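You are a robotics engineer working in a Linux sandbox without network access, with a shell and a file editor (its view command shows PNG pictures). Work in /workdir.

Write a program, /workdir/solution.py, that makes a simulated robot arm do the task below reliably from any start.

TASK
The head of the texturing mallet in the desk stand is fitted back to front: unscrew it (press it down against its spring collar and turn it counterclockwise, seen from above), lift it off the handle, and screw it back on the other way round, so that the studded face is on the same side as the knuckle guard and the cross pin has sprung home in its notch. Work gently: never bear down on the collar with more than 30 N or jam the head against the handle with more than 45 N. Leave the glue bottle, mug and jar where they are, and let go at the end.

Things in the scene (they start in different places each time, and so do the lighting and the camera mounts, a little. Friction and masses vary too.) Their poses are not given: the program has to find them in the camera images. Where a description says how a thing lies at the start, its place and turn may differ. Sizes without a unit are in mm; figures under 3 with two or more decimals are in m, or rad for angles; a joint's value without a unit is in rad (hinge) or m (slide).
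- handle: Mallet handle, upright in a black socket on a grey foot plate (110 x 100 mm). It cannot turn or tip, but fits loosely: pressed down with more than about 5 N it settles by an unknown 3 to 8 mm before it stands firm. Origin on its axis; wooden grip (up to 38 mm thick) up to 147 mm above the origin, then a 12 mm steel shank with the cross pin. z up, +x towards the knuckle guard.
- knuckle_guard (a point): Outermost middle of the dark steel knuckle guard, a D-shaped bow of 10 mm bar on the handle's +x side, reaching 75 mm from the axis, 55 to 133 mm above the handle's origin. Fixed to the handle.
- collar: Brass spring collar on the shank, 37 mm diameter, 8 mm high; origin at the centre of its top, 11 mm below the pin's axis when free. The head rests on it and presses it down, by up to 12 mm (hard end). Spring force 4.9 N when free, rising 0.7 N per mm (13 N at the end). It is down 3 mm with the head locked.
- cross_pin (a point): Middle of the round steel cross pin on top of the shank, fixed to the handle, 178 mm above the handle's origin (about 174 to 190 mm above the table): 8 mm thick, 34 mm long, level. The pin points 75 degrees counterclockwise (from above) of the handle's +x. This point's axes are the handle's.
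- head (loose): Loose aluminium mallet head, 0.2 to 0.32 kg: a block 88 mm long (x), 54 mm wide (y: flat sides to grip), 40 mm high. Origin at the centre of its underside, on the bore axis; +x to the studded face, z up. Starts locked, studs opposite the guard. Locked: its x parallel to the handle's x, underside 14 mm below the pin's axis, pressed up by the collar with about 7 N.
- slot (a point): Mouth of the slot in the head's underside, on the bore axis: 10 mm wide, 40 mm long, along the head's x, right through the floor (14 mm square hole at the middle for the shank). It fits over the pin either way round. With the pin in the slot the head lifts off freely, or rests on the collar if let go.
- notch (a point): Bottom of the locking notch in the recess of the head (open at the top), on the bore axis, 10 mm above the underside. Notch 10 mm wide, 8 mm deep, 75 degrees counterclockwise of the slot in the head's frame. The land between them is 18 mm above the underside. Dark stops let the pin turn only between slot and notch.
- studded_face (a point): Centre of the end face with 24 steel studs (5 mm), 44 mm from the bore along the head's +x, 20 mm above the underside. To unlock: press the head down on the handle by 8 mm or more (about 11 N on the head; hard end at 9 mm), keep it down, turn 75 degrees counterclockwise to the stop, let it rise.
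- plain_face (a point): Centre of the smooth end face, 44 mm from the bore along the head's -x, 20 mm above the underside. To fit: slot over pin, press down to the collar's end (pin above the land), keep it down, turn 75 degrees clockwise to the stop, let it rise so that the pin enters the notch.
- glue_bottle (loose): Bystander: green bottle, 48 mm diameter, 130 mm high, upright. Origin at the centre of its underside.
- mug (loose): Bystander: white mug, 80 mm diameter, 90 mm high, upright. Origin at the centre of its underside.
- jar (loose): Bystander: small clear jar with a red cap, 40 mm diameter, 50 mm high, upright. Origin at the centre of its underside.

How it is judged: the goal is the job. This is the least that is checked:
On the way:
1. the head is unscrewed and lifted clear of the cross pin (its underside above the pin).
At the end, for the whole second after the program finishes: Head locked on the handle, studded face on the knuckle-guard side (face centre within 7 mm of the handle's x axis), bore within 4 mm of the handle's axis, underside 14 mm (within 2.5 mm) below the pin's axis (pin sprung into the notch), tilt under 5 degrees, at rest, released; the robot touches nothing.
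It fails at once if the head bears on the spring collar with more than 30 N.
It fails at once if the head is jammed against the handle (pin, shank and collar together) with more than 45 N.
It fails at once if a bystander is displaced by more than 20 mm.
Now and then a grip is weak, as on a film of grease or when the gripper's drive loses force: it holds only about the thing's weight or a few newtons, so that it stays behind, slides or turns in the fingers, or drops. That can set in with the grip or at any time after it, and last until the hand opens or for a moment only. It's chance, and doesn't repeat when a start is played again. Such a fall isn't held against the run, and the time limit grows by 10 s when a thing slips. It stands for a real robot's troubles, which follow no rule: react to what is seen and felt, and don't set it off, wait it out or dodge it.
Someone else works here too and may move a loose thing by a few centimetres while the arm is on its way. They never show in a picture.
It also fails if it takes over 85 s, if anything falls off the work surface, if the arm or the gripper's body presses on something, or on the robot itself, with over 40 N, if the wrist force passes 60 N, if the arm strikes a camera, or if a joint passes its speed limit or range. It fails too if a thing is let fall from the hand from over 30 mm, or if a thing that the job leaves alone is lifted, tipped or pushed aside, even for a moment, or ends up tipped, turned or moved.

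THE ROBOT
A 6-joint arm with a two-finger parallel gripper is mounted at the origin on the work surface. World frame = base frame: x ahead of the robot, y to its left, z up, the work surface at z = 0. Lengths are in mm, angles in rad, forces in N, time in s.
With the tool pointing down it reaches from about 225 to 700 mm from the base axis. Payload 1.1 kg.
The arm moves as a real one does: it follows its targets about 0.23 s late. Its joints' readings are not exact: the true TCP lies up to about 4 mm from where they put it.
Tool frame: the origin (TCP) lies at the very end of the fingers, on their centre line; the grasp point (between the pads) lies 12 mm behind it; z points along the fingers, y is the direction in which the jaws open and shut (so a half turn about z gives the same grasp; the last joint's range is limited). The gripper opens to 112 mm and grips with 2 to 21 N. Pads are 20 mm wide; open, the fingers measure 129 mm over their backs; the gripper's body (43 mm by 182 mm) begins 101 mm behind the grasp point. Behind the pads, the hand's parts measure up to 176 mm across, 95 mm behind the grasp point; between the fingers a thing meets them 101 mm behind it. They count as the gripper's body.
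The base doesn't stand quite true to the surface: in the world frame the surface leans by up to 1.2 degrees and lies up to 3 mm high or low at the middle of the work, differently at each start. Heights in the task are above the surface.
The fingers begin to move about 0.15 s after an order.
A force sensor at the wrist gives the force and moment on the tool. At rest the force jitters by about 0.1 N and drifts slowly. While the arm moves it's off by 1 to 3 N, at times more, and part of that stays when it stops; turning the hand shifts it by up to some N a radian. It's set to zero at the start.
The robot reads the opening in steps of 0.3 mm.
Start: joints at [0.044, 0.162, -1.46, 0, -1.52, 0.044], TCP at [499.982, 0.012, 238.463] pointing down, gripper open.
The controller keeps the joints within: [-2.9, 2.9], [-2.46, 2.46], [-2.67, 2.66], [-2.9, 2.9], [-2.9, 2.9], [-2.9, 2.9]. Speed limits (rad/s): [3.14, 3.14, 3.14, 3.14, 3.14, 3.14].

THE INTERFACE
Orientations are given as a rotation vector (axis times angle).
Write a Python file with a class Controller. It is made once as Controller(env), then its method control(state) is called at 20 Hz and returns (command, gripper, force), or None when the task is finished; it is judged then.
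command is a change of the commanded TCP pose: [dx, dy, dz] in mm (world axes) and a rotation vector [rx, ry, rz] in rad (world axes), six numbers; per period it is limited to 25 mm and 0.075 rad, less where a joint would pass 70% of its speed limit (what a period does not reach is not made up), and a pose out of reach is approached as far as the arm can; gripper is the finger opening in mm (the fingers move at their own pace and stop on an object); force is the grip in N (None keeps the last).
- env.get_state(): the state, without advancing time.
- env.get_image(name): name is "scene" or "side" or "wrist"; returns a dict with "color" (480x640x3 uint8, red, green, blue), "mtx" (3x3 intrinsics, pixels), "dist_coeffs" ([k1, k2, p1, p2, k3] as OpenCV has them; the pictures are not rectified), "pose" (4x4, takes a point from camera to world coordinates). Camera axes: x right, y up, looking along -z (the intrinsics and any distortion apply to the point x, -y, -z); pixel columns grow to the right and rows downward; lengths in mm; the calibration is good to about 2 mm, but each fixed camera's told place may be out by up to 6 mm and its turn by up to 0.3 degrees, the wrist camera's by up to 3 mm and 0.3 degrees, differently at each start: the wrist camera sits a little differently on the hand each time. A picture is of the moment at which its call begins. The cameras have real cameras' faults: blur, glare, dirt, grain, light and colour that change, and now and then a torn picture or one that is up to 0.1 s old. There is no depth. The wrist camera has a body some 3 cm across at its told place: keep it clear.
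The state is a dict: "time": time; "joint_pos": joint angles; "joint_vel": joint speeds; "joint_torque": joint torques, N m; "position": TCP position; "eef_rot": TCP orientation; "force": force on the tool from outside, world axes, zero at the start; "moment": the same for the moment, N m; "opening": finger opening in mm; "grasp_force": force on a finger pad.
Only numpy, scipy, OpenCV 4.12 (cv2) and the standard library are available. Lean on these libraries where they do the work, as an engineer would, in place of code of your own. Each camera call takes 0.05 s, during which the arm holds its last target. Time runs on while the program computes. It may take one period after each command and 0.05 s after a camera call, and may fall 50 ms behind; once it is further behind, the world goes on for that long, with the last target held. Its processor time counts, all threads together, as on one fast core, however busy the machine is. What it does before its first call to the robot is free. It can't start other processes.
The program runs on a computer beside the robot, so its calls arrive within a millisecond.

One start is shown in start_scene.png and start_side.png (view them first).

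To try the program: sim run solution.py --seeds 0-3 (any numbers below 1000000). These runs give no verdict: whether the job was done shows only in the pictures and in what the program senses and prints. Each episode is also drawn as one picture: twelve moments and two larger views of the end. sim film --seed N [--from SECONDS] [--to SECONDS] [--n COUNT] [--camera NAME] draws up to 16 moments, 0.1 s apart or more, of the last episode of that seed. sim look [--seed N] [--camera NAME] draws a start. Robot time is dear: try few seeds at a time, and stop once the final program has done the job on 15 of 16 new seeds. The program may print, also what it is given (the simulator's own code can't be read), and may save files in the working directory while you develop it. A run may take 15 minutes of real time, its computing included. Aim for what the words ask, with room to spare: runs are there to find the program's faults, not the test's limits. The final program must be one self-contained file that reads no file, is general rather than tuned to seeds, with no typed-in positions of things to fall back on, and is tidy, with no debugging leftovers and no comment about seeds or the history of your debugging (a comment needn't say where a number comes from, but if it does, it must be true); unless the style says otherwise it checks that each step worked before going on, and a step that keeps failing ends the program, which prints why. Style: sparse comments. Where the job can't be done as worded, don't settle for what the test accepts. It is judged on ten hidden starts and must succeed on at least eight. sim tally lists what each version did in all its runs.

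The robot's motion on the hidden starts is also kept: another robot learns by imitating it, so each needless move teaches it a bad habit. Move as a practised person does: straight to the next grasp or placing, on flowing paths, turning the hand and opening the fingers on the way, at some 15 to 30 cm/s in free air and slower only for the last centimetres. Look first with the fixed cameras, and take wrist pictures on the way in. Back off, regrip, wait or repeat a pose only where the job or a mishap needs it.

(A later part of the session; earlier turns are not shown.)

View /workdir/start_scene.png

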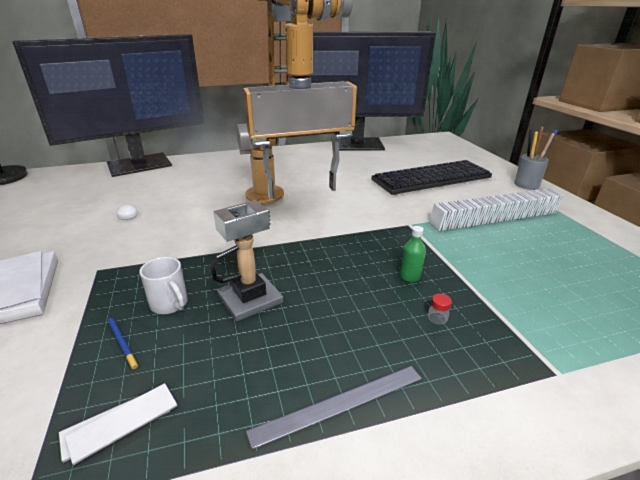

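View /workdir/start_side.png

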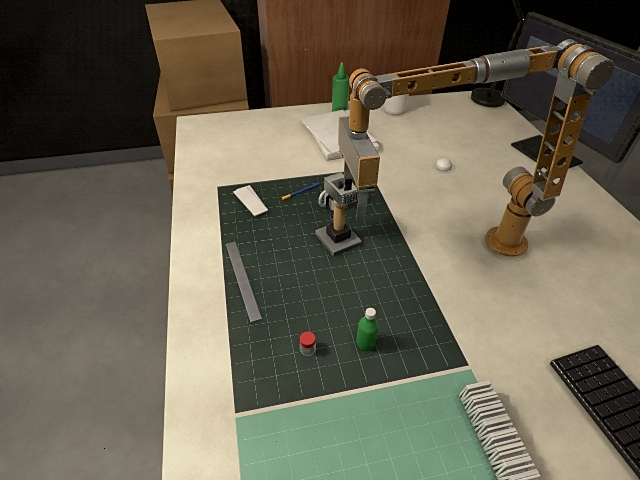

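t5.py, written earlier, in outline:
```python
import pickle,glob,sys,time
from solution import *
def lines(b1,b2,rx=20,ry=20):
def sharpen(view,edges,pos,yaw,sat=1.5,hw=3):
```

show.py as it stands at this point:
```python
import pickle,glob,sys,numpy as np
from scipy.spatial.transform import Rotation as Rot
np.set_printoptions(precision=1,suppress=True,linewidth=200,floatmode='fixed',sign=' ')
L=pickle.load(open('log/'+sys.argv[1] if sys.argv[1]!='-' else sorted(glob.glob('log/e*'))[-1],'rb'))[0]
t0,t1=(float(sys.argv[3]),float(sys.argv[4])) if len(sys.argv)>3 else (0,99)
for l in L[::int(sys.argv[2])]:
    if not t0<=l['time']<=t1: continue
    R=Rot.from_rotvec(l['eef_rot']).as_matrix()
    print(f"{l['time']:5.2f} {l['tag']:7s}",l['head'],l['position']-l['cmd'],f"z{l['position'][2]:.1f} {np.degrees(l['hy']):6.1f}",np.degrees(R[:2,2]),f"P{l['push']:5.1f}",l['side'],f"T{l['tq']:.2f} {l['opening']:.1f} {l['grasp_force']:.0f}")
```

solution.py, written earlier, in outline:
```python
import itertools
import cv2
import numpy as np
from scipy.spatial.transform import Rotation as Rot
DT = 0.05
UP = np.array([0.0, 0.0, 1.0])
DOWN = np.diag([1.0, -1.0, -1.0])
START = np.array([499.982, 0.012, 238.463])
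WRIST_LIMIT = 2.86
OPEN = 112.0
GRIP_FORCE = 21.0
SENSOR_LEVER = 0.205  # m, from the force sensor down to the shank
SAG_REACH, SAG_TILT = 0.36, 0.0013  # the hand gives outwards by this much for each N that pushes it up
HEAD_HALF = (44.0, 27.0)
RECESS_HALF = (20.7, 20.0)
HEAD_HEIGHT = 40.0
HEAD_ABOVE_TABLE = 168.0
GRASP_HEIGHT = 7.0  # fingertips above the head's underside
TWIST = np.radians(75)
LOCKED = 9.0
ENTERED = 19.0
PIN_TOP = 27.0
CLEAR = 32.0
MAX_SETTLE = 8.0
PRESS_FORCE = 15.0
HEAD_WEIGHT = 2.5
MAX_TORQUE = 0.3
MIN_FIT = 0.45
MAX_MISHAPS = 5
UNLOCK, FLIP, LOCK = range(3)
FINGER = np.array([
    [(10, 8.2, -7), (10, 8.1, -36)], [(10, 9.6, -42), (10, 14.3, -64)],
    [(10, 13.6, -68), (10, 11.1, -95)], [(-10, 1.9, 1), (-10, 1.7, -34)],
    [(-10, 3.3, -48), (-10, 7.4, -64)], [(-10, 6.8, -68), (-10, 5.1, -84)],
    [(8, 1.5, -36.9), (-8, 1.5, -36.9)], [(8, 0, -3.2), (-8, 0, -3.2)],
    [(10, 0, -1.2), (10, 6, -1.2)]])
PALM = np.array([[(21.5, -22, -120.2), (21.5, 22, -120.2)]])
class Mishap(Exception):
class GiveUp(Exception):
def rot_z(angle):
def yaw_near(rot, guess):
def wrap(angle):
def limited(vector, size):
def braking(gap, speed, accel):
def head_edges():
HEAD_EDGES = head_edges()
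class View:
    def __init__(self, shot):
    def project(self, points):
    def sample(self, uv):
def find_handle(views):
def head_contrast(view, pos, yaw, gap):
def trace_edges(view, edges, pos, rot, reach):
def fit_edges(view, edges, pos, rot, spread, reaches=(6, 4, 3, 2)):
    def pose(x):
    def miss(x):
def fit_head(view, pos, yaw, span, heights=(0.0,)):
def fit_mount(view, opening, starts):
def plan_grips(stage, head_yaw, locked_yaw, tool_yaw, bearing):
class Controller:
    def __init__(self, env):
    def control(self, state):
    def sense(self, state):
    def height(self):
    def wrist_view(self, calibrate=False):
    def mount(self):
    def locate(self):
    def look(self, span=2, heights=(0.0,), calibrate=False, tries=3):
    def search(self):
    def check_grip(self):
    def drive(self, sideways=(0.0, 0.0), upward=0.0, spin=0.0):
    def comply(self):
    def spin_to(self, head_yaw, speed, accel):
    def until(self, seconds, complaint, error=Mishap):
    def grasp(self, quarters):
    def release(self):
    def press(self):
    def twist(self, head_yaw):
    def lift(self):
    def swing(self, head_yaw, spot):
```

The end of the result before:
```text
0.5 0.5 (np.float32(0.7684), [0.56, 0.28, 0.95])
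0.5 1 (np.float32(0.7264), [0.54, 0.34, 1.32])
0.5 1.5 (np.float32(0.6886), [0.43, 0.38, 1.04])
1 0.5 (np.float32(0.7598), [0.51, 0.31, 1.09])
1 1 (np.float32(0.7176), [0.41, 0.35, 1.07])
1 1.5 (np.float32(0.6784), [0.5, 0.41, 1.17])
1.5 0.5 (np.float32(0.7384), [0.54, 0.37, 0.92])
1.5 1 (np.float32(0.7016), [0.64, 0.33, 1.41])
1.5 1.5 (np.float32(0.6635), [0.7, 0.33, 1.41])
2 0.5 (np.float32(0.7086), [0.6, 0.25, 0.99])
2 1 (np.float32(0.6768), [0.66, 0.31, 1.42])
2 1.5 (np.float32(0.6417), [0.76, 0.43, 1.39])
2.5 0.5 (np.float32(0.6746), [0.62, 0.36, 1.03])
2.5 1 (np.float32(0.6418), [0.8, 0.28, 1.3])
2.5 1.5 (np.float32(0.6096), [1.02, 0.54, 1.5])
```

```bash
cd /workdir; cat > t6.py <<'E'
from t5 import *
E=lines(1,.5);g=np.mgrid[-34:34:.1,-52:52:.1];P=np.stack([g[1],g[0],g[0]*0+40],-1)
acc={};ex=[]
for r in R:
    for v,(p,y,q),st,sh in r:
        if st['grasp_force']<5: continue
        p,y,s=sharpen(v,E,p,y)
        if (rot_z(y).T@(v.eye-p))[:2].sum()<0:y+=np.pi
        uv=v.project(P@rot_z(y).T+p).astype(np.float32)
        im=cv2.remap(sh['color'],uv,None,cv2.INTER_CUBIC);a=np.sqrt(im.astype(np.float32).mean(2))
        G=np.tanh(np.hypot(cv2.Sobel(cv2.GaussianBlur(a,(0,0),1.5),-1,1,0),cv2.Sobel(cv2.GaussianBlur(a,(0,0),1.5),-1,0,1))/1.5)
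        acc.setdefault(st['opening']>70,[]).append((G,im))
out=[]
for k,A in acc.items():
    G=np.mean([a[0] for a in A],0);out.append(np.hstack([cv2.cvtColor((G*255).astype(np.uint8),cv2.COLOR_GRAY2BGR),A[2][1][:,:,::-1]]))
    from scipy.signal import find_peaks
    for nm,pf,o in (('x',G[200:480].mean(0),-52),('y block',np.c_[G[:,110:290],G[:,750:930]].mean(1),-34),('y wall',G[:,360:680].mean(1),-34)):
        i=find_peaks(pf,prominence=.03)[0];print(k,nm,[(round(j*.1+o,1),round(float(pf[j]),2)) for j in i.tolist()])
cv2.imwrite('z.png',np.vstack(out))
E
python3 t6.py
```

View /workdir/z.png

```text
True x [(-48.9, 0.41), (-43.3, 0.77), (-41.3, 0.69), (-39.1, 0.3), (-37.0, 0.22), (-35.8, 0.19), (-34.0, 0.2), (-32.1, 0.22), (-30.9, 0.21), (-28.8, 0.19), (-27.7, 0.19), (-26.4, 0.24), (-25.4, 0.33), (-24.4, 0.34), (-23.3, 0.26), (-21.6, 0.62), (-20.9, 0.67), (-15.5, 0.35), (-13.7, 0.38), (-5.2, 0.42), (4.4, 0.47), (8.0, 0.49), (20.9, 0.72), (24.6, 0.14), (26.2, 0.11), (33.7, 0.11), (38.1, 0.15), (43.1, 0.78), (46.4, 0.49), (48.8, 0.34)]
True y block [(-33.4, 0.19), (-27.4, 0.5), (-25.7, 0.58), (26.9, 0.9), (33.4, 0.19)]
True y wall [(-27.0, 0.82), (-24.5, 0.22), (-23.4, 0.19), (-20.3, 0.72), (-3.7, 0.45), (-0.5, 0.5), (5.5, 0.46), (7.1, 0.44), (9.2, 0.5), (11.3, 0.44), (13.2, 0.44), (16.3, 0.45), (20.0, 0.93), (26.9, 0.98)]
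False x [(-48.3, 0.31), (-43.0, 0.65), (-28.4, 0.08), (-20.0, 0.57), (-7.3, 0.36), (-2.6, 0.38), (6.5, 0.46), (11.0, 0.49), (15.8, 0.45), (20.8, 0.75), (25.0, 0.11), (27.0, 0.16), (28.7, 0.15), (30.5, 0.12), (35.0, 0.18), (36.2, 0.2), (37.3, 0.17), (41.1, 0.21), (43.1, 0.69), (49.0, 0.51)]
False y block [(-29.7, 0.34), (-27.1, 0.74), (-25.9, 0.65), (25.7, 0.69), (27.1, 0.59)]
False y wall [(-29.8, 0.67), (-27.0, 0.91), (-23.4, 0.21), (-19.9, 0.78), (-16.4, 0.39), (-13.3, 0.36), (-9.6, 0.41), (-6.3, 0.59), (1.4, 0.53), (3.5, 0.51), (11.1, 0.46), (14.0, 0.37), (17.5, 0.33), (20.1, 0.8), (27.0, 0.92), (30.3, 0.52)]
```

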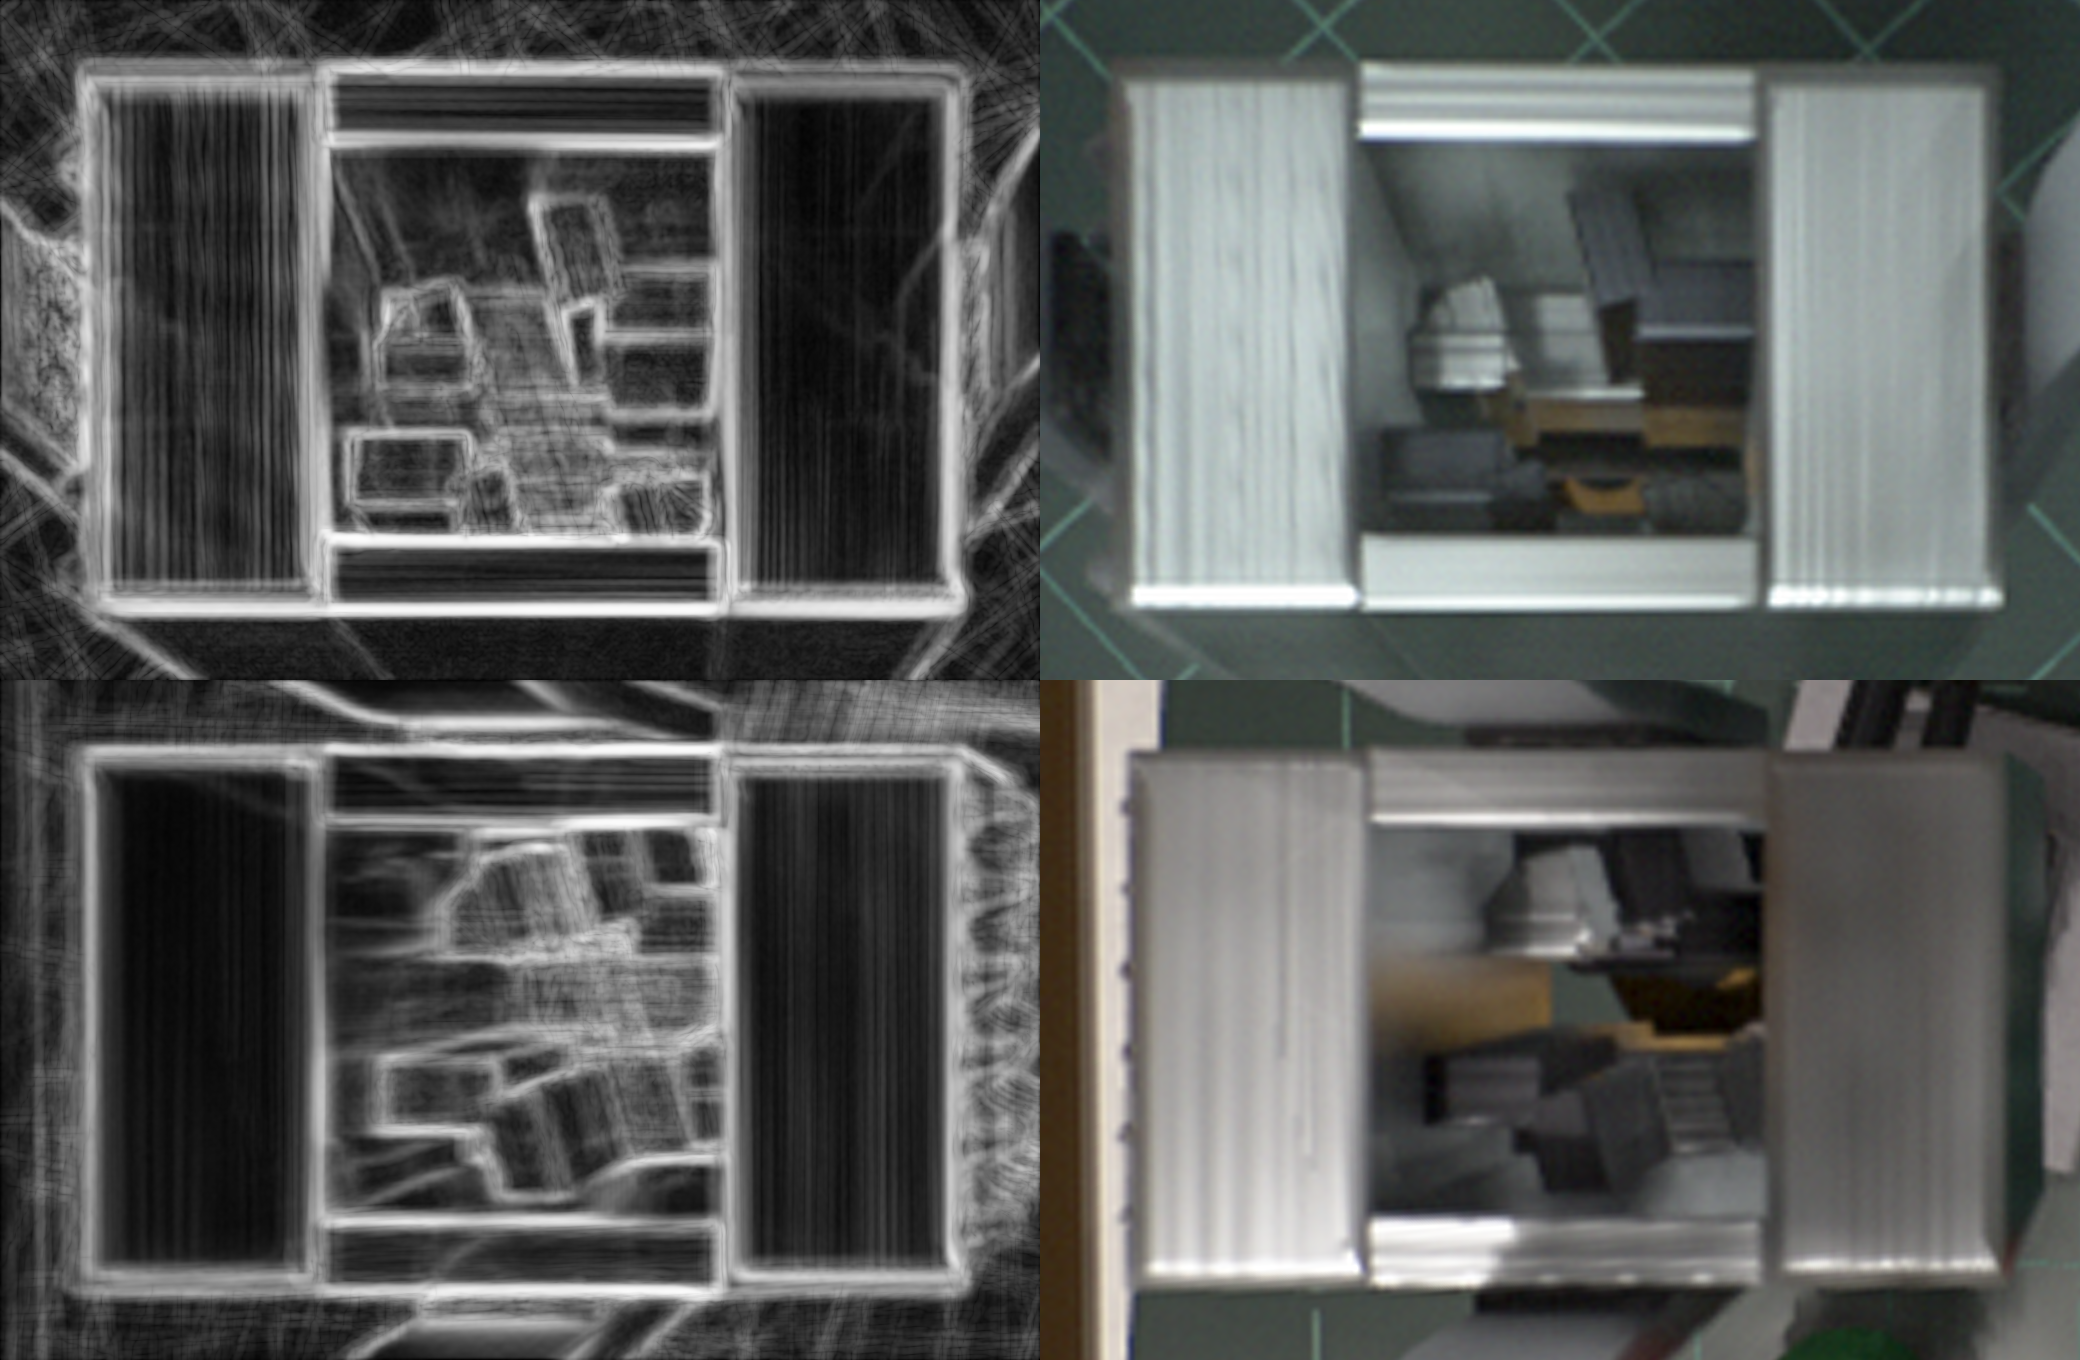

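```bash
cd /workdir; cat > t7.py <<'E'
from t5 import *
import t5
for sat in (1,2,4):
  for hw in (3,6):
    for b1,b2 in ((1,.3),(1.5,.3),(2,.3),(1.5,.6)): print(sat,hw,b1,b2,ev(b1,b2,sat,hw))
ev(1.5,.4,2,4,True)
E
python3 t7.py
```

```text
1 3 1 0.3 (np.float32(0.8707), [0.44, 0.34, 0.87])
1 3 1.5 0.3 (np.float32(0.8522), [0.53, 0.35, 1.15])
1 3 2 0.3 (np.float32(0.8219), [0.71, 0.3, 0.97])
1 3 1.5 0.6 (np.float32(0.8398), [0.64, 0.4, 1.06])
1 6 1 0.3 (np.float32(0.8667), [0.46, 0.34, 0.86])
1 6 1.5 0.3 (np.float32(0.8479), [0.61, 0.34, 0.96])
1 6 2 0.3 (np.float32(0.8175), [0.74, 0.34, 1.14])
1 6 1.5 0.6 (np.float32(0.8361), [0.62, 0.35, 1.14])
2 3 1 0.3 (np.float32(0.6785), [0.41, 0.29, 0.85])
2 3 1.5 0.3 (np.float32(0.6562), [0.57, 0.34, 0.93])
2 3 2 0.3 (np.float32(0.6296), [0.48, 0.27, 0.98])
2 3 1.5 0.6 (np.float32(0.6392), [0.62, 0.36, 0.98])
2 6 1 0.3 (np.float32(0.6696), [0.43, 0.29, 0.73])
2 6 1.5 0.3 (np.float32(0.6472), [0.51, 0.37, 0.96])
2 6 2 0.3 (np.float32(0.6198), [0.52, 0.35, 1.01])
2 6 1.5 0.6 (np.float32(0.63), [0.55, 0.39, 1.03])
4 3 1 0.3 (np.float32(0.4354), [0.41, 0.38, 0.91])
4 3 1.5 0.3 (np.float32(0.4194), [0.55, 0.35, 0.88])
4 3 2 0.3 (np.float32(0.401), [0.5, 0.38, 0.93])
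4 3 1.5 0.6 (np.float32(0.4035), [0.69, 0.34, 1.0])
4 6 1 0.3 (np.float32(0.4246), [0.44, 0.38, 0.88])
4 6 1.5 0.3 (np.float32(0.4086), [0.62, 0.36, 1.15])
4 6 2 0.3 (np.float32(0.3903), [0.51, 0.35, 0.91])
4 6 1.5 0.6 (np.float32(0.3928), [0.66, 0.31, 1.19])
0.1 0 [ 47.9 -80.2  67.1] [ 47.5 -80.1  66.2] [543.5  81.1 169.1] -0.5 0.75
1.3 0 [-0.9  2.  55.2] [-0.3  1.9 53.8] [543.5  80.7 168.1] 0.2 0.7
2.0 0 [0.3 0.3 9.9] [1.2 0.6 7.6] [544.2  81.  169.4] 0.0 0.6
2.5 20 [0.9 1.6 4.6] [1.  1.1 4.9] [544.3  80.6 168.7] -0.2 0.61
5.7 21 [0.7 0.9 5.2] [0.7 1.7 5.5] [544.9  82.4 154.1] 0.0 0.72
7.2 21 [0.5 1.1 5.8] [0.4 2.  5.5] [538.7  85.8 185.8] 0.5 0.71
9.9 21 [1.1 1.5 4. ] [1.3 0.8 3.7] [540.8  77.9 187.7] 0.0 0.63
10.8 21 [1.1 1.4 4.1] [1.4 0.9 3.8] [543.2  77.7 173.3] 0.0 0.62
13.8 21 [0.9 1.4 4.5] [2.1 1.8 1.9] [541.3  79.1 157.9] 0.0 0.56
15.8 0 [-3.7 -4.1 62.9] [-3.3 -4.9 61.8] [543.4  79.5 163.6] 0.0 0.67

0.1 0 [  12.9 -144.9   66.6] [  13.  -143.7   64.2] [510.7 146.1 171.6] -0.5 0.85
1.6 0 [ 1.3 -1.  64. ] [ 1.6 -0.7 61.9] [510.8 145.8 172.2] 0.2 0.84
2.2 0 [ 0.7 -0.5 10.1] [ 1.1 -0.1  8.5] [510.8 145.7 172.6] 0.7 0.81
2.8 21 [ 0.2 -0.1  6.5] [0.4 0.2 4.9] [511.  145.8 172.4] 0.7 0.8
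5.8 21 [0.3 0.1 4.6] [0.6 0.5 2.5] [514.7 145.  161.8] 0.0 0.6
7.1 21 [0.3 0.1 4.7] [0.9 0.7 2.1] [515.3 150.3 191.8] 0.2 0.63
9.7 21 [0.2 0.2 4.9] [1.2 0.3 4.6] [510.7 146.5 196.8] 0.2 0.46
10.8 21 [0.2 0.3 4.7] [1.2 0.2 4.7] [512.8 145.4 178.2] 0.0 0.47
13.9 21 [ 0.6 -0.2  6.6] [-0.5 -0.1  4.7] [510.8 146.5 159.4] -1.1 0.74
15.9 0 [-4.5 -2.2 64.6] [-5.6 -1.9 62. ] [510.2 145.9 167.5] -0.5 0.81

0.1 0 [-20.1 -13.9  69.9] [-19.5 -13.8  66.9] [479.   16.  168.7] 0.9 0.72
1.0 0 [-0.8  0.5 63.9] [ 0.5  0.4 59.3] [480.1  16.3 170.2] 0.0 0.77
1.7 0 [0.1 1.2 8.6] [ 1.6 -0.1  3.6] [480.2  17.1 171.9] 1.1 0.66
2.1 21 [1.8 1.7 2.5] [2.1 1.4 0.5] [480.3  16.2 172.2] 0.0 0.65
5.2 21 [1.8 1.6 2.8] [2.3 1.5 1.5] [481.3  16.6 158. ] 0.7 0.57
6.4 21 [1.6 1.5 2.9] [1.6 1.5 2.2] [481.2  17.4 187.4] 0.9 0.55
9.0 21 [ 1.  1. 10.] [ 1.   1.2 10.3] [479.   17.4 185.8] 0.0 0.69
9.8 21 [ 0.8  1.9 10.5] [ 1.1  1.  10.2] [480.3  16.4 174.5] 0.2 0.7
12.9 21 [1.3 2.  9.6] [1.2 2.2 9.6] [480.   17.6 156.8] 0.0 0.73
14.9 0 [ 5.5 -0.5 64.3] [ 6.  -0.2 62.3] [478.5  16.8 165.8] 0.0 0.8

0.1 0 [ 4.1 -4.5 64.1] [ 5.1 -4.4 60.5] [503.5   6.7 174.9] 0.0 0.55
1.7 0 [-1.3  1.2 63.9] [-0.5  1.6 59.5] [503.9   7.2 175.2] 0.0 0.72
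2.4 0 [-0.7  0.3  9.4] [-0.9  0.3  7.4] [503.6   6.3 173.4] -0.2 0.67
3.0 21 [-0.3  0.3  7.1] [-0.5  0.1  5.1] [503.5   6.  172.9] 0.7 0.67
6.2 21 [2.  0.3 3.5] [1.3 0.4 2.9] [505.4   6.1 160.1] 0.7 0.51
7.4 21 [2.  0.1 3.5] [1.4 0.4 3.1] [509.   12.  190.5] 0.5 0.5
10.0 21 [-1.  -0.3  5.4] [-0.2  0.2  2.4] [501.2   7.6 197.8] -0.2 0.55
11.0 21 [-1.  -0.3  5.1] [-0.1  0.1  2.4] [500.8   7.1 180.8] -0.5 0.55
11.6 0 [-2.3  0.2  2.5] [ 0.7  1.2 -2.5] [502.6   5.7 174.8] -0.2 0.52
11.7 0 [-1.6  0.   1.5] [ 0.4  0.7 -2.4] [502.1   6.1 174. ] -0.2 0.54
12.2 0 [ 1.6 -0.8  3.5] [ 2.8 -0.4  0.5] [501.4   6.4 173.2] -0.5 0.55
12.8 21 [-0.1 -0.1  7. ] [1.5 0.4 3.7] [501.7   6.2 173.4] -0.2 0.53
15.9 21 [0.4 0.7 6.7] [0.7 0.6 5.4] [501.8   6.8 159.6] 0.0 0.63
17.9 0 [ 2.2  2.  63.7] [ 3.3  2.2 60.1] [501.8   6.4 169.3] -0.7 0.66

0.1 0 [  97.8 -112.5   56.1] [  97.3 -111.2   53.1] [594.  111.4 181.8] 0.0 0.69
1.7 0 [-4.3  1.8 58. ] [-2.   2.1 52.4] [594.9 112.3 180.6] -0.5 0.71
2.4 0 [1.  1.1 7.9] [3.1 0.9 5.9] [595.1 112.7 180. ] 0.0 0.61
3.5 21 [ 2.1 -0.3  6.4] [ 1.7 -0.4  5.4] [594.9 112.5 179.5] -0.2 0.65
6.7 21 [ 1.9 -0.3  7.2] [2.5 0.4 4.6] [592.6 113.9 165.2] -0.5 0.63
8.1 21 [ 1.4 -0.4  8.1] [ 1.7 -0.1  5.7] [588.6 117.3 194.3] 0.5 0.62
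10.7 21 [1.8 0.1 4.9] [1.8 0.3 3.3] [591.6 112.3 203.6] 0.0 0.64
12.6 21 [0.4 0.1 6.3] [1.2 0.4 4. ] [589.3 114.  192.4] 0.0 0.64
13.6 21 [0.2 0.2 6.7] [1.9 0.3 3.1] [593.5 114.5 201.6] 0.0 0.65
14.8 21 [ 0.2 -0.1  6.8] [1.9 0.3 3.2] [593.6 112.8 184.8] -0.2 0.63
18.1 21 [0.7 0.6 5.6] [2.5 1.2 2.4] [592.8 109.9 167.7] 0.0 0.57
20.0 0 [-6.  -0.1 61.4] [-4.2  0.2 56.5] [593.9 110.2 177.6] 0.0 0.72
```

```bash
cd /workdir; cat > t8.py <<'E'
from t5 import *
import solution as S
def model(b,bw,low):
    ex,ey,ez=np.eye(3);rows=[]
    for s in (-1,1):
        z=40-b
        rows.append([(s*(44-b),-26,z),(s*(44-b),26,z),ez,ez]);rows.append([(s*(20+b),-20,z),(s*(20+b),20,z),ez,ez])
        for t in (-1,1): rows.append([(t*21,s*(27-b),z),(t*43,s*(27-b),z),ez,ez])
        for y in (27-bw,20+bw): rows.append([(-20,s*y,40-bw),(20,s*y,40-bw),ez,ez])
        if low: rows.append([(-43,s*27,0.5),(43,s*27,.5),s*ey,s*ey])
    return np.array(rows,float)
def ev(E,reaches,c=None,pr=0):
    dv=[];qs=[];mean=[]
    for r in R:
        H=[]
        for v,(p,y,q),st,sh in r:
            if st['grasp_force']<5: continue
            p2,r2,q=fit_edges(v,E,p,rot_z(y),(8,8,6,.003,.003,.15),reaches);qs.append(q)
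            H.append((p2-st['position'])@Rot.from_rotvec(st['eef_rot']).as_matrix())
        if pr:print(np.array(H).T)
        H=np.array(H);mean.append(np.median(H,0));dv+=list(np.minimum(np.abs(H-np.median(H,0)),3))
    return np.sqrt(np.mean(np.square(dv),0)).round(2).tolist(),np.mean(qs).round(2),np.mean(mean,0)
if __name__=='__main__':
  for re in ((4,3,2),(4,3,3),(4,4,4),(5,5,5)):
    print(re,'old',ev(HEAD_EDGES,re))
    for b in (.4,.7,1):
        for low in (0,1): print(re,b,low,ev(model(b,.15,low),re))
E
python3 t8.py
```

```text
(4, 3, 2) old ([0.71, 0.3, 1.58], np.float64(0.67), array([0.7, 0.6, 5.6]))
(4, 3, 2) 0.4 0 ([0.81, 0.37, 1.65], np.float64(0.72), array([0.7, 0.5, 5.2]))
(4, 3, 2) 0.4 1 ([0.81, 0.37, 1.64], np.float64(0.72), array([0.8, 0.5, 5.1]))
(4, 3, 2) 0.7 0 ([0.79, 0.4, 1.65], np.float64(0.72), array([0.9, 0.8, 4.8]))
(4, 3, 2) 0.7 1 ([0.8, 0.41, 1.67], np.float64(0.72), array([0.9, 0.8, 4.7]))
(4, 3, 2) 1 0 ([0.55, 0.38, 1.57], np.float64(0.75), array([1.1, 1. , 4.6]))
(4, 3, 2) 1 1 ([0.54, 0.39, 1.57], np.float64(0.74), array([1.1, 1.1, 4.6]))
(4, 3, 3) old ([0.68, 0.27, 1.55], np.float64(0.66), array([0.7, 0.6, 5.7]))
(4, 3, 3) 0.4 0 ([0.76, 0.34, 1.64], np.float64(0.7), array([0.7, 0.5, 5.3]))
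(4, 3, 3) 0.4 1 ([0.75, 0.34, 1.63], np.float64(0.7), array([0.8, 0.5, 5.2]))
(4, 3, 3) 0.7 0 ([0.72, 0.38, 1.62], np.float64(0.7), array([0.9, 0.8, 4.8]))
(4, 3, 3) 0.7 1 ([0.73, 0.39, 1.63], np.float64(0.7), array([0.9, 0.9, 4.8]))
(4, 3, 3) 1 0 ([0.54, 0.38, 1.55], np.float64(0.73), array([1.1, 1. , 4.6]))
(4, 3, 3) 1 1 ([0.53, 0.39, 1.55], np.float64(0.73), array([1.1, 1. , 4.6]))
(4, 4, 4) old ([0.69, 0.24, 1.54], np.float64(0.63), array([0.5, 0.6, 6. ]))
(4, 4, 4) 0.4 0 ([0.7, 0.31, 1.62], np.float64(0.68), array([0.7, 0.6, 5.4]))
(4, 4, 4) 0.4 1 ([0.69, 0.3, 1.61], np.float64(0.68), array([0.7, 0.6, 5.3]))
(4, 4, 4) 0.7 0 ([0.65, 0.35, 1.58], np.float64(0.7), array([0.8, 0.8, 5.1]))
(4, 4, 4) 0.7 1 ([0.64, 0.36, 1.58], np.float64(0.7), array([0.9, 0.9, 5. ]))
(4, 4, 4) 1 0 ([0.52, 0.36, 1.54], np.float64(0.73), array([1.1, 1. , 4.5]))
(4, 4, 4) 1 1 ([0.51, 0.37, 1.54], np.float64(0.72), array([1.1, 1. , 4.5]))
(5, 5, 5) old ([0.52, 0.24, 1.51], np.float64(0.6), array([0.4, 0.6, 6.2]))
(5, 5, 5) 0.4 0 ([0.52, 0.28, 1.53], np.float64(0.67), array([0.6, 0.6, 5.7]))
(5, 5, 5) 0.4 1 ([0.49, 0.28, 1.53], np.float64(0.67), array([0.7, 0.7, 5.5]))
(5, 5, 5) 0.7 0 ([0.51, 0.33, 1.53], np.float64(0.69), array([0.8, 0.9, 5.1]))
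(5, 5, 5) 0.7 1 ([0.5, 0.32, 1.52], np.float64(0.69), array([0.8, 0.9, 5. ]))
(5, 5, 5) 1 0 ([0.48, 0.37, 1.55], np.float64(0.71), array([1.1, 0.9, 4.4]))
(5, 5, 5) 1 1 ([0.47, 0.37, 1.54], np.float64(0.71), array([1.1, 1. , 4.4]))
```

```bash
cd /workdir; python3 show.py e1799224372947840891.pkl 2 2.2 3.7;  python3 show.py e1799224372947840891.pkl 2 6.6 15.5; python3 show.py e1799224372947840891.pkl 2 18 22
```

```text
 2.20 grasp   [ 594.3  110.0  175.0] [-0.3  1.5 19.8] z201.8    0.5 [-0.0  0.0] P  0.4 [ 0.2 -0.1] T0.01 84.0 0
 2.30 grasp   [ 594.3  110.0  175.0] [-0.4  0.4  9.6] z191.6    0.5 [-0.1 -0.0] P -0.3 [ 0.2 -0.0] T0.01 84.0 0
 2.40 grasp   [ 595.1  110.6  178.0] [-0.2 -0.4  3.9] z185.8    0.1 [-0.1 -0.0] P -0.6 [ 0.2 -0.0] T0.01 84.0 0
 2.55 grasp   [ 595.1  110.6  178.0] [-0.6 -1.8 -1.9] z183.1    0.1 [-0.0 -0.0] P -0.1 [ 0.2 -0.1] T0.01 84.0 0
 2.65 grasp   [ 595.1  110.6  178.0] [-0.5 -2.1 -2.2] z182.8    0.1 [-0.0 -0.0] P  0.2 [ 0.2 -0.0] T0.01 84.0 0
 2.75 grasp   [ 595.1  110.6  178.0] [-1.1 -2.3 -2.7] z182.3    0.1 [-0.2 -0.0] P  0.0 [ 0.2 -0.0] T0.01 84.0 0
 2.85 grasp   [ 595.1  110.6  178.0] [-1.0 -2.2 -2.2] z182.8    0.1 [-0.2 -0.0] P -0.0 [ 0.2  0.0] T0.00 84.0 0
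 2.95 grasp   [ 595.1  110.6  178.0] [-0.6 -1.8 -1.2] z183.7    0.1 [-0.1 -0.0] P  0.2 [ 0.2 -0.0] T0.01 84.0 0
 3.05 grasp   [ 595.1  110.6  178.0] [-0.3 -1.2 -0.7] z184.3    0.1 [-0.1 -0.0] P -0.2 [ 0.2 -0.1] T0.01 84.0 0
 3.15 grasp   [ 595.1  110.6  178.0] [-0.2 -0.6 -0.3] z184.6    0.1 [-0.0 -0.0] P  0.2 [-0.0  0.0] T-0.00 84.0 0
 3.25 grasp   [ 595.1  110.6  178.0] [-0.1 -0.2 -0.2] z184.8    0.1 [-0.0 -0.0] P -0.0 [ 0.0 -0.0] T-0.00 81.2 0
 3.35 grasp   [ 595.1  110.6  178.0] [-0.1  0.0 -0.1] z184.9    0.1 [-0.0 -0.0] P  0.1 [ 0.0 -0.0] T0.00 69.4 0
 3.45 grasp   [ 595.1  110.6  178.0] [-0.1  0.1 -0.1] z184.9    0.1 [-0.0 -0.0] P  0.0 [ 0.0  0.0] T0.00 56.3 0
 3.60 press   [ 594.9  112.8  178.5] [ 0.1  0.1  3.0] z184.9   -0.0 [ 0.0 -0.0] P -0.1 [-0.0  0.1] T0.00 54.0 21
 3.70 press   [ 594.9  112.8  178.5] [ 0.1  0.1  5.9] z184.9   -0.0 [ 0.0 -0.0] P  0.1 [-0.1  0.1] T0.01 54.0 21
 6.60 twist   [ 592.8  113.2  163.4] [ 2.1 -0.8 12.9] z169.8   73.2 [ 0.4 -0.3] P 16.2 [-0.7  0.9] T-0.04 54.0 21
 6.70 lift    [ 593.0  113.1  162.6] [ 2.2 -1.0 10.6] z169.8   74.9 [ 0.4 -0.3] P 16.2 [-0.6  0.9] T-0.05 54.0 21
 6.85 lift    [ 593.0  113.1  162.6] [ 2.2 -1.1  6.1] z169.9   75.3 [ 0.4 -0.3] P 15.9 [-0.4  0.9] T-0.05 54.0 21
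 6.95 lift    [ 592.9  113.1  162.6] [ 2.2 -1.2  1.6] z169.9   75.4 [ 0.4 -0.3] P 14.7 [-0.3  0.9] T-0.05 54.0 21
 7.05 lift    [ 592.9  113.1  162.7] [ 2.3 -1.3 -2.8] z169.9   75.4 [ 0.4 -0.2] P 12.1 [-0.1  0.6] T-0.03 54.0 21
 7.15 lift    [ 592.9  113.1  163.6] [ 2.3 -1.4 -6.3] z170.9   75.4 [ 0.4 -0.2] P  9.3 [-0.0  0.2] T-0.03 54.0 21
 7.25 lift    [ 592.9  113.1  165.9] [ 2.3 -1.4 -8.6] z173.1   75.4 [ 0.3 -0.2] P  7.8 [ 0.1  0.1] T-0.01 54.0 21
 7.35 lift    [ 592.7  113.0  168.0] [  2.0  -1.5 -11.0] z175.2   75.8 [ 0.2 -0.2] P  5.8 [ 0.4 -0.1] T0.01 54.0 21
 7.45 lift    [ 592.5  112.9  170.7] [  1.8  -1.6 -12.8] z177.9   75.8 [ 0.2 -0.2] P  4.4 [ 0.2 -0.3] T0.01 54.0 21
 7.55 lift    [ 591.7  113.0  173.5] [  0.9  -1.4 -14.5] z180.8   75.8 [-0.0 -0.2] P  2.8 [ 0.5 -0.5] T-0.01 54.0 21
 7.65 lift    [ 591.4  113.1  175.3] [  0.4  -1.2 -16.6] z182.5   75.8 [-0.1 -0.2] P -2.6 [ 2.1 -0.9] T-0.00 54.0 21
 7.75 lift    [ 591.3  112.9  179.5] [ -0.1  -1.2 -15.5] z186.7   75.8 [-0.2 -0.2] P -3.6 [ 3.3 -0.9] T-0.00 54.0 21
 7.85 lift    [ 591.5  113.4  185.0] [ -0.4  -0.6 -11.6] z192.2   75.8 [-0.1 -0.1] P -3.5 [ 3.0 -0.8] T-0.00 54.0 21
 7.95 lift    [ 591.2  115.1  189.9] [-1.1  1.2 -7.1] z197.1   75.8 [-0.1  0.2] P -2.8 [ 1.7 -0.3] T-0.01 54.0 21
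 8.05 swing   [ 588.8  117.0  191.9] [-4.2  3.6 -4.5] z200.0   74.4 [-0.5  0.1] P -2.6 [-0.1  0.3] T-0.01 54.0 21
 8.20 swing   [ 592.8  117.8  194.9] [-0.1  5.6 -1.5] z203.0   74.5 [ 0.2  0.2] P -2.7 [ 0.1  0.3] T-0.00 54.0 21
 8.30 swing   [ 591.8  115.7  195.8] [-0.9  4.3 -0.6] z203.8   73.3 [-0.1  0.1] P -2.3 [ 0.1  0.2] T-0.01 54.0 21
 8.40 swing   [ 591.7  114.3  195.9] [-0.9  3.4 -0.5] z204.0   69.4 [-0.1  0.1] P -3.1 [-0.0  0.2] T-0.00 54.0 21
 8.50 swing   [ 592.0  113.2  196.2] [-0.4  2.4 -0.2] z204.3   63.2 [-0.1  0.1] P -2.7 [ 0.1  0.2] T0.00 54.0 21
 8.60 swing   [ 592.1  112.4  196.6] [-0.1  1.4  0.2] z204.7   55.9 [-0.1  0.1] P -3.6 [ 0.0  0.1] T-0.01 54.0 21
 8.70 swing   [ 592.3  111.7  197.0] [ 0.3  0.4  0.6] z205.1   47.9 [-0.1  0.1] P -3.1 [ 0.1  0.1] T-0.00 54.0 21
 8.80 swing   [ 592.5  111.2  197.4] [ 0.8 -0.5  1.0] z205.5   39.7 [-0.0  0.1] P -3.1 [ 0.1  0.0] T-0.00 54.0 21
 8.90 swing   [ 592.7  111.3  197.8] [ 1.2 -0.8  1.4] z205.9   31.5 [ 0.0  0.1] P -3.0 [ 0.0  0.0] T-0.00 54.0 21
 9.00 swing   [ 592.9  111.5  198.3] [ 1.8 -0.9  1.9] z206.4   23.2 [ 0.1  0.1] P -3.1 [ 0.0  0.0] T-0.00 54.0 21
 9.10 swing   [ 593.1  111.6  198.8] [ 2.3 -1.2  2.4] z206.9   14.9 [ 0.1  0.1] P -1.9 [-0.0  0.0] T-0.00 54.0 21
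 9.20 swing   [ 592.9  111.6  198.8] [ 2.4 -1.5  2.4] z206.9    6.5 [ 0.1  0.1] P -1.8 [-0.1  0.0] T0.01 54.0 21
 9.30 swing   [ 592.7  111.6  198.8] [ 2.5 -1.9  2.4] z206.9   -1.8 [ 0.1  0.1] P -3.1 [-0.1 -0.0] T0.00 54.0 21
 9.40 swing   [ 592.5  111.7  198.8] [ 2.4 -2.2  2.4] z206.9  -10.2 [ 0.1  0.1] P -2.3 [-0.1 -0.0] T0.00 54.0 21
 9.50 swing   [ 592.2  111.9  198.8] [ 2.3 -2.4  2.4] z206.9  -18.5 [ 0.1  0.1] P -2.8 [-0.1 -0.0] T-0.01 54.0 21
 9.60 swing   [ 592.0  112.1  198.9] [ 2.2 -2.4  2.5] z206.9  -26.9 [ 0.1  0.1] P -2.0 [-0.1 -0.0] T-0.00 54.0 21
 9.70 swing   [ 591.8  112.4  198.8] [ 2.0 -2.3  2.4] z206.9  -35.2 [ 0.1  0.1] P -2.2 [-0.1 -0.0] T0.01 54.0 21
 9.80 swing   [ 591.7  112.6  198.9] [ 1.9 -2.3  2.5] z206.9  -43.6 [ 0.1  0.1] P -1.9 [-0.2 -0.0] T0.00 54.0 21
 9.90 swing   [ 591.6  112.8  198.9] [ 1.7 -2.2  2.5] z206.9  -52.0 [ 0.1  0.1] P -2.3 [-0.2 -0.0] T-0.01 54.0 21
10.00 swing   [ 591.5  112.9  198.9] [ 1.6 -2.2  2.5] z206.9  -60.3 [ 0.1  0.1] P -2.2 [-0.3 -0.0] T-0.00 54.0 21
10.10 swing   [ 591.5  113.0  198.9] [ 1.5 -2.1  2.5] z206.9  -68.7 [ 0.1  0.1] P -3.2 [-0.2 -0.0] T-0.01 54.0 21
10.20 swing   [ 591.4  113.0  198.9] [ 1.4 -2.1  2.5] z206.9  -77.0 [ 0.1  0.1] P -2.4 [-0.3  0.0] T-0.01 54.0 21
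10.30 swing   [ 591.4  113.1  198.9] [ 1.3 -2.0  2.5] z206.9  -85.3 [ 0.1  0.1] P -3.2 [-0.3  0.0] T-0.01 54.0 21
10.40 swing   [ 591.4  113.1  198.9] [ 1.3 -1.8  2.5] z206.9  -92.9 [ 0.1  0.1] P -3.5 [-0.3  0.0] T-0.01 54.0 21
10.50 swing   [ 591.4  113.1  198.9] [ 1.3 -1.7  2.5] z206.9  -98.8 [ 0.1  0.1] P -3.2 [-0.3  0.1] T-0.02 54.0 21
10.60 swing   [ 591.4  113.1  198.9] [ 1.2 -1.6  2.5] z206.9 -102.4 [ 0.1  0.1] P -3.0 [-0.3  0.1] T-0.02 54.0 21
10.75 lower   [ 592.0  112.6  201.7] [ 1.5 -1.4  4.0] z206.6 -103.5 [ 0.2  0.1] P -3.0 [-0.3  0.1] T-0.02 54.0 21
10.85 lower   [ 591.8  113.1  200.7] [ 1.4 -1.0  4.9] z205.6 -103.8 [ 0.2  0.1] P -2.8 [-0.3  0.1] T-0.02 54.0 21
10.95 lower   [ 591.6  113.5  199.1] [ 1.2 -0.5  5.1] z204.0 -103.9 [ 0.2  0.1] P -2.6 [-0.3  0.1] T-0.01 54.0 21
11.05 lower   [ 591.3  113.9  197.3] [ 1.0 -0.2  5.1] z202.2 -103.9 [ 0.2  0.1] P -2.5 [-0.3  0.1] T-0.02 54.0 21
11.15 lower   [ 591.2  114.1  195.5] [ 0.9  0.1  5.1] z200.5 -103.9 [ 0.2  0.1] P -2.6 [-0.3  0.1] T-0.02 54.0 21
11.25 lower   [ 591.1  114.3  193.8] [ 0.9  0.2  5.2] z198.8 -103.9 [ 0.2  0.1] P -2.8 [-0.3  0.1] T-0.02 54.0 21
11.35 lower   [ 591.1  114.3  192.2] [ 0.9  0.2  5.3] z197.1 -103.9 [ 0.2  0.1] P -2.8 [-0.4  0.1] T-0.02 54.0 21
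11.45 lower   [ 591.6  114.4  191.6] [ 1.5  0.3  6.0] z196.5 -103.9 [ 0.3  0.0] P -0.3 [-0.5 -0.0] T-0.02 54.0 21
11.55 lower   [ 592.2  114.4  191.3] [ 2.2  0.3  5.9] z196.2 -103.9 [ 0.5  0.1] P  2.3 [-0.7 -0.2] T-0.03 54.0 21
11.65 lower   [ 592.5  114.4  191.0] [ 2.5  0.4  5.1] z195.9 -103.9 [ 0.6  0.1] P  4.5 [-0.9 -0.4] T-0.03 54.0 21
11.75 lower   [ 592.5  114.5  190.9] [ 2.7  0.5  3.8] z195.8 -103.9 [ 0.7  0.1] P  5.9 [-1.0 -0.5] T-0.03 54.0 21
11.85 lower   [ 592.5  114.4  190.9] [ 2.9  0.5  2.6] z195.8 -103.9 [ 0.7  0.1] P  5.8 [-0.9 -0.5] T-0.03 54.0 21
11.95 lower   [ 592.5  114.4  190.9] [ 3.0  0.6  1.6] z195.8 -103.9 [ 0.7  0.1] P  5.2 [-0.7 -0.4] T-0.02 54.0 21
12.05 lower   [ 592.4  114.4  191.0] [ 2.9  0.7  0.9] z195.9 -103.9 [ 0.7  0.1] P  4.7 [ 0.0 -0.3] T-0.02 54.0 21
12.15 lower   [ 592.4  114.4  191.0] [ 2.9  0.7  0.1] z195.9 -103.9 [ 0.7  0.1] P  4.7 [ 0.1 -0.2] T-0.02 54.0 21
12.25 lower   [ 592.4  114.4  191.0] [ 2.8  0.7 -0.7] z195.9 -103.8 [ 0.7  0.1] P  4.5 [ 0.6 -0.2] T-0.02 54.0 21
12.35 lower   [ 591.6  114.2  191.1] [ 1.8  0.5 -1.2] z196.0 -103.5 [ 0.5  0.1] P  4.4 [ 1.8  0.0] T0.03 54.0 21
12.45 lower   [ 590.6  114.1  191.4] [ 0.6  0.4 -1.5] z196.3 -103.6 [ 0.3  0.0] P  3.7 [ 1.6  0.0] T0.01 54.0 21
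12.55 seat    [ 588.6  114.5  190.1] [-0.2  0.3 -2.2] z196.4 -103.7 [ 0.2  0.0] P  2.6 [ 1.2 -0.0] T-0.00 54.0 21
12.70 seat    [ 588.6  114.5  190.2] [-0.2  0.3 -3.6] z196.6 -103.8 [ 0.1  0.0] P  1.8 [ 1.0 -0.1] T-0.01 54.0 21
12.80 seat    [ 588.4  114.5  190.4] [-0.3  0.4 -5.0] z196.7 -103.8 [-0.0  0.0] P  0.8 [ 0.8 -0.1] T-0.02 54.0 21
12.90 seat    [ 588.0  114.6  190.5] [-0.8  0.4 -6.3] z196.8 -103.8 [-0.2 -0.0] P -0.6 [ 0.3  0.1] T-0.01 54.0 21
13.00 seat    [ 587.4  114.4  190.8] [-1.3  0.2 -7.6] z197.1 -103.8 [-0.3 -0.0] P -2.4 [-0.1  0.2] T-0.02 54.0 21
13.10 swing   [ 586.4  114.1  192.4] [-3.4 -0.5 -6.1] z198.7 -103.8 [-0.5 -0.1] P -2.7 [-0.3  0.1] T-0.02 54.0 21
13.20 swing   [ 587.8  114.3  194.4] [-3.1 -0.6 -4.1] z200.7 -104.1 [-0.3 -0.0] P -3.1 [-0.4  0.1] T-0.01 54.0 21
13.30 swing   [ 589.1  114.6  196.8] [-2.5 -0.6 -1.7] z203.1 -104.5 [-0.1  0.0] P -2.6 [-0.2  0.1] T-0.02 54.0 21
13.40 swing   [ 590.3  114.9  198.0] [-1.7 -0.5 -0.6] z204.3 -104.8 [ 0.0  0.0] P -2.5 [-0.3  0.1] T-0.02 54.0 21
13.50 swing   [ 591.4  115.1  198.3] [-0.9 -0.4 -0.2] z204.6 -104.9 [ 0.1  0.1] P -2.7 [-0.3  0.2] T-0.01 54.0 21
13.60 lower   [ 592.0  115.2  198.0] [-0.2 -0.4  0.9] z204.7 -105.0 [ 0.1  0.1] P -2.9 [-0.3  0.1] T-0.02 54.0 21
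13.75 lower   [ 592.7  115.3  198.1] [ 0.6 -0.4  2.9] z204.8 -105.1 [ 0.1  0.0] P -2.8 [-0.3  0.1] T-0.02 54.0 21
13.85 lower   [ 592.9  115.3  197.8] [ 0.9 -0.4  4.5] z204.5 -105.1 [ 0.2  0.0] P -2.8 [-0.4  0.1] T-0.02 54.0 21
13.95 lower   [ 594.0  115.5  197.6] [ 2.0 -0.1  6.3] z204.3 -105.1 [ 0.3  0.1] P -2.9 [-0.3  0.1] T-0.02 54.0 21
14.05 lower   [ 594.6  115.6  196.7] [ 2.6 -0.1  7.2] z203.3 -105.1 [ 0.4  0.1] P -2.4 [-0.3  0.1] T-0.02 54.0 21
14.15 lower   [ 594.1  115.5  194.1] [ 2.1 -0.2  6.5] z200.8 -105.1 [ 0.3  0.1] P -2.7 [-0.4  0.1] T-0.01 54.0 21
14.25 lower   [ 593.5  115.6  191.5] [ 1.7 -0.1  5.8] z198.2 -105.1 [ 0.3  0.1] P -2.8 [-0.4  0.1] T-0.02 54.0 21
14.35 lower   [ 593.2  115.3  189.8] [ 1.4 -0.4  5.9] z196.5 -105.1 [ 0.2  0.0] P -2.1 [-0.6 -0.2] T-0.02 54.0 21
14.45 lower   [ 593.6  113.8  188.4] [ 2.0 -1.7  5.5] z195.1 -105.1 [ 0.3 -0.3] P  0.2 [-1.1 -1.4] T-0.00 54.0 21
14.55 lower   [ 592.7  113.2  185.4] [ 1.2 -2.0  3.8] z192.1 -105.1 [ 0.2 -0.3] P -1.5 [-1.1 -2.3] T0.01 54.0 21
14.65 lower   [ 592.2  113.4  183.3] [ 0.9 -1.3  3.4] z190.0 -105.1 [ 0.1 -0.3] P -2.1 [-1.3 -3.1] T0.01 54.0 21
14.75 lower   [ 592.1  113.5  182.0] [ 1.1 -0.8  3.8] z188.7 -105.1 [ 0.1 -0.2] P -2.1 [-1.3 -3.8] T0.02 54.0 21
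14.90 press   [ 592.1  113.7  179.6] [ 1.2 -0.1  4.4] z186.3 -105.0 [ 0.1 -0.1] P -2.0 [-1.3 -4.1] T0.01 54.0 21
15.00 press   [ 592.1  113.7  178.2] [ 1.3  0.5  6.1] z185.0 -105.0 [ 0.1 -0.1] P -1.8 [-1.0 -4.1] T-0.00 54.0 21
15.10 press   [ 591.9  113.7  176.7] [ 1.3  1.1  7.5] z183.4 -105.0 [ 0.1 -0.0] P -1.5 [-0.4 -3.9] T0.01 54.0 21
15.20 press   [ 591.9  113.6  175.4] [ 1.3  1.5  9.3] z182.2 -104.9 [ 0.2 -0.0] P  0.1 [ 0.0 -3.6] T0.01 54.0 21
15.30 press   [ 591.9  113.6  173.8] [  1.4   2.0  10.0] z180.5 -104.9 [ 0.2  0.0] P  4.2 [-0.6 -3.4] T0.01 54.0 21
15.40 press   [ 591.9  113.6  171.6] [ 1.4  2.4  9.9] z178.4 -104.9 [ 0.2  0.1] P  5.3 [-0.1 -2.8] T-0.01 54.0 21
15.50 press   [ 591.9  113.5  169.9] [  1.3   2.8  10.0] z176.7 -104.9 [ 0.3  0.1] P  6.7 [ 0.2 -2.3] T-0.02 54.0 21
18.00 twist   [ 594.1  112.2  163.5] [  3.2   4.3  13.0] z170.2 -178.7 [ 1.0  0.4] P 14.1 [ 1.2 -0.1] T-0.01 54.0 21
18.15 release [ 593.4  111.7  164.6] [  3.1   4.3  10.0] z170.2 -179.6 [ 1.0  0.4] P 14.4 [ 1.1 -0.1] T-0.01 54.0 21
18.25 release [ 593.4  111.7  164.6] [ 2.9  4.3  7.0] z170.2 -179.7 [ 1.0  0.4] P 13.8 [ 1.0 -0.1] T-0.00 54.0 21
18.35 release [ 593.4  111.6  164.7] [ 2.8  4.3  4.0] z170.3 -179.8 [ 0.9  0.4] P 11.5 [ 1.0 -0.1] T-0.00 54.0 21
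18.45 release [ 593.4  111.6  165.4] [ 2.5  4.3  1.8] z170.9 -179.8 [ 0.9  0.4] P  9.5 [ 1.8 -0.0] T-0.01 54.0 21
18.55 release [ 593.4  111.6  166.8] [ 2.3  4.3  0.6] z172.4 -179.8 [ 0.9  0.4] P  8.4 [ 1.7 -0.0] T-0.01 54.0 21
18.65 release [ 593.4  111.6  168.4] [ 2.1  4.3 -0.1] z174.0 -179.9 [ 0.8  0.4] P  7.3 [ 1.5 -0.0] T-0.02 54.0 21
18.75 release [ 593.4  111.7  169.9] [ 1.9  4.3 -0.6] z175.4 -179.9 [ 0.8  0.4] P  6.1 [ 1.5 -0.1] T-0.02 54.0 21
18.85 release [ 593.4  111.7  171.4] [ 1.7  4.4 -0.6] z176.9 -179.9 [ 0.7  0.4] P  4.8 [ 1.5 -0.1] T-0.02 54.0 21
18.95 release [ 593.4  111.7  172.7] [ 1.3  4.4  0.1] z178.2 -179.9 [ 0.7  0.4] P  4.3 [ 2.4  0.1] T-0.03 54.0 21
19.05 release [ 593.3  111.7  173.1] [ 0.7  4.3  0.5] z178.6 -180.0 [ 0.5  0.5] P  3.5 [ 4.1  0.6] T-0.03 54.0 21
19.15 release [ 592.2  111.5  172.4] [-1.0  4.0 -0.2] z177.9 -180.1 [ 0.2  0.4] P  2.8 [ 4.2  1.1] T-0.03 56.8 2
19.25 withdraw [ 589.4  111.0  171.4] [ -6.8   2.8 -11.5] z175.7 -180.0 [-1.0  0.1] P  0.1 [-0.5  0.2] T-0.02 68.4 0
19.35 withdraw [ 589.4  111.0  171.4] [ -4.4   2.9 -27.0] z175.2 -180.0 [-0.7  0.1] P -0.1 [-0.1  0.3] T-0.03 80.6 0
19.45 withdraw [ 589.4  111.0  171.4] [ -4.0   2.3 -36.3] z180.9 -180.0 [-0.7 -0.0] P -0.8 [-0.2  0.3] T-0.02 83.7 0
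19.55 withdraw [ 589.4  111.0  171.4] [ -2.9   1.0 -38.1] z191.4 -180.0 [-0.7 -0.1] P -0.5 [-0.2  0.3] T-0.03 84.0 0
19.65 withdraw [ 589.4  111.0  171.4] [ -0.9   0.1 -30.7] z205.0 -180.0 [-0.4 -0.0] P  0.0 [-0.2  0.3] T-0.02 84.0 0
19.75 withdraw [ 589.4  111.0  171.4] [  0.5  -0.6 -17.6] z218.8 -180.0 [-0.1  0.0] P -0.3 [-0.1  0.3] T-0.02 84.0 0
19.85 withdraw [ 589.4  111.0  171.4] [ 0.6 -1.4 -8.0] z228.4 -180.0 [-0.0  0.0] P  0.1 [-0.2  0.3] T-0.02 84.0 0
19.95 withdraw [ 589.4  111.0  171.4] [-0.2 -2.1 -3.4] z233.0 -180.0 [-0.1 -0.0] P  0.1 [-0.2  0.3] T-0.03 84.0 0
```

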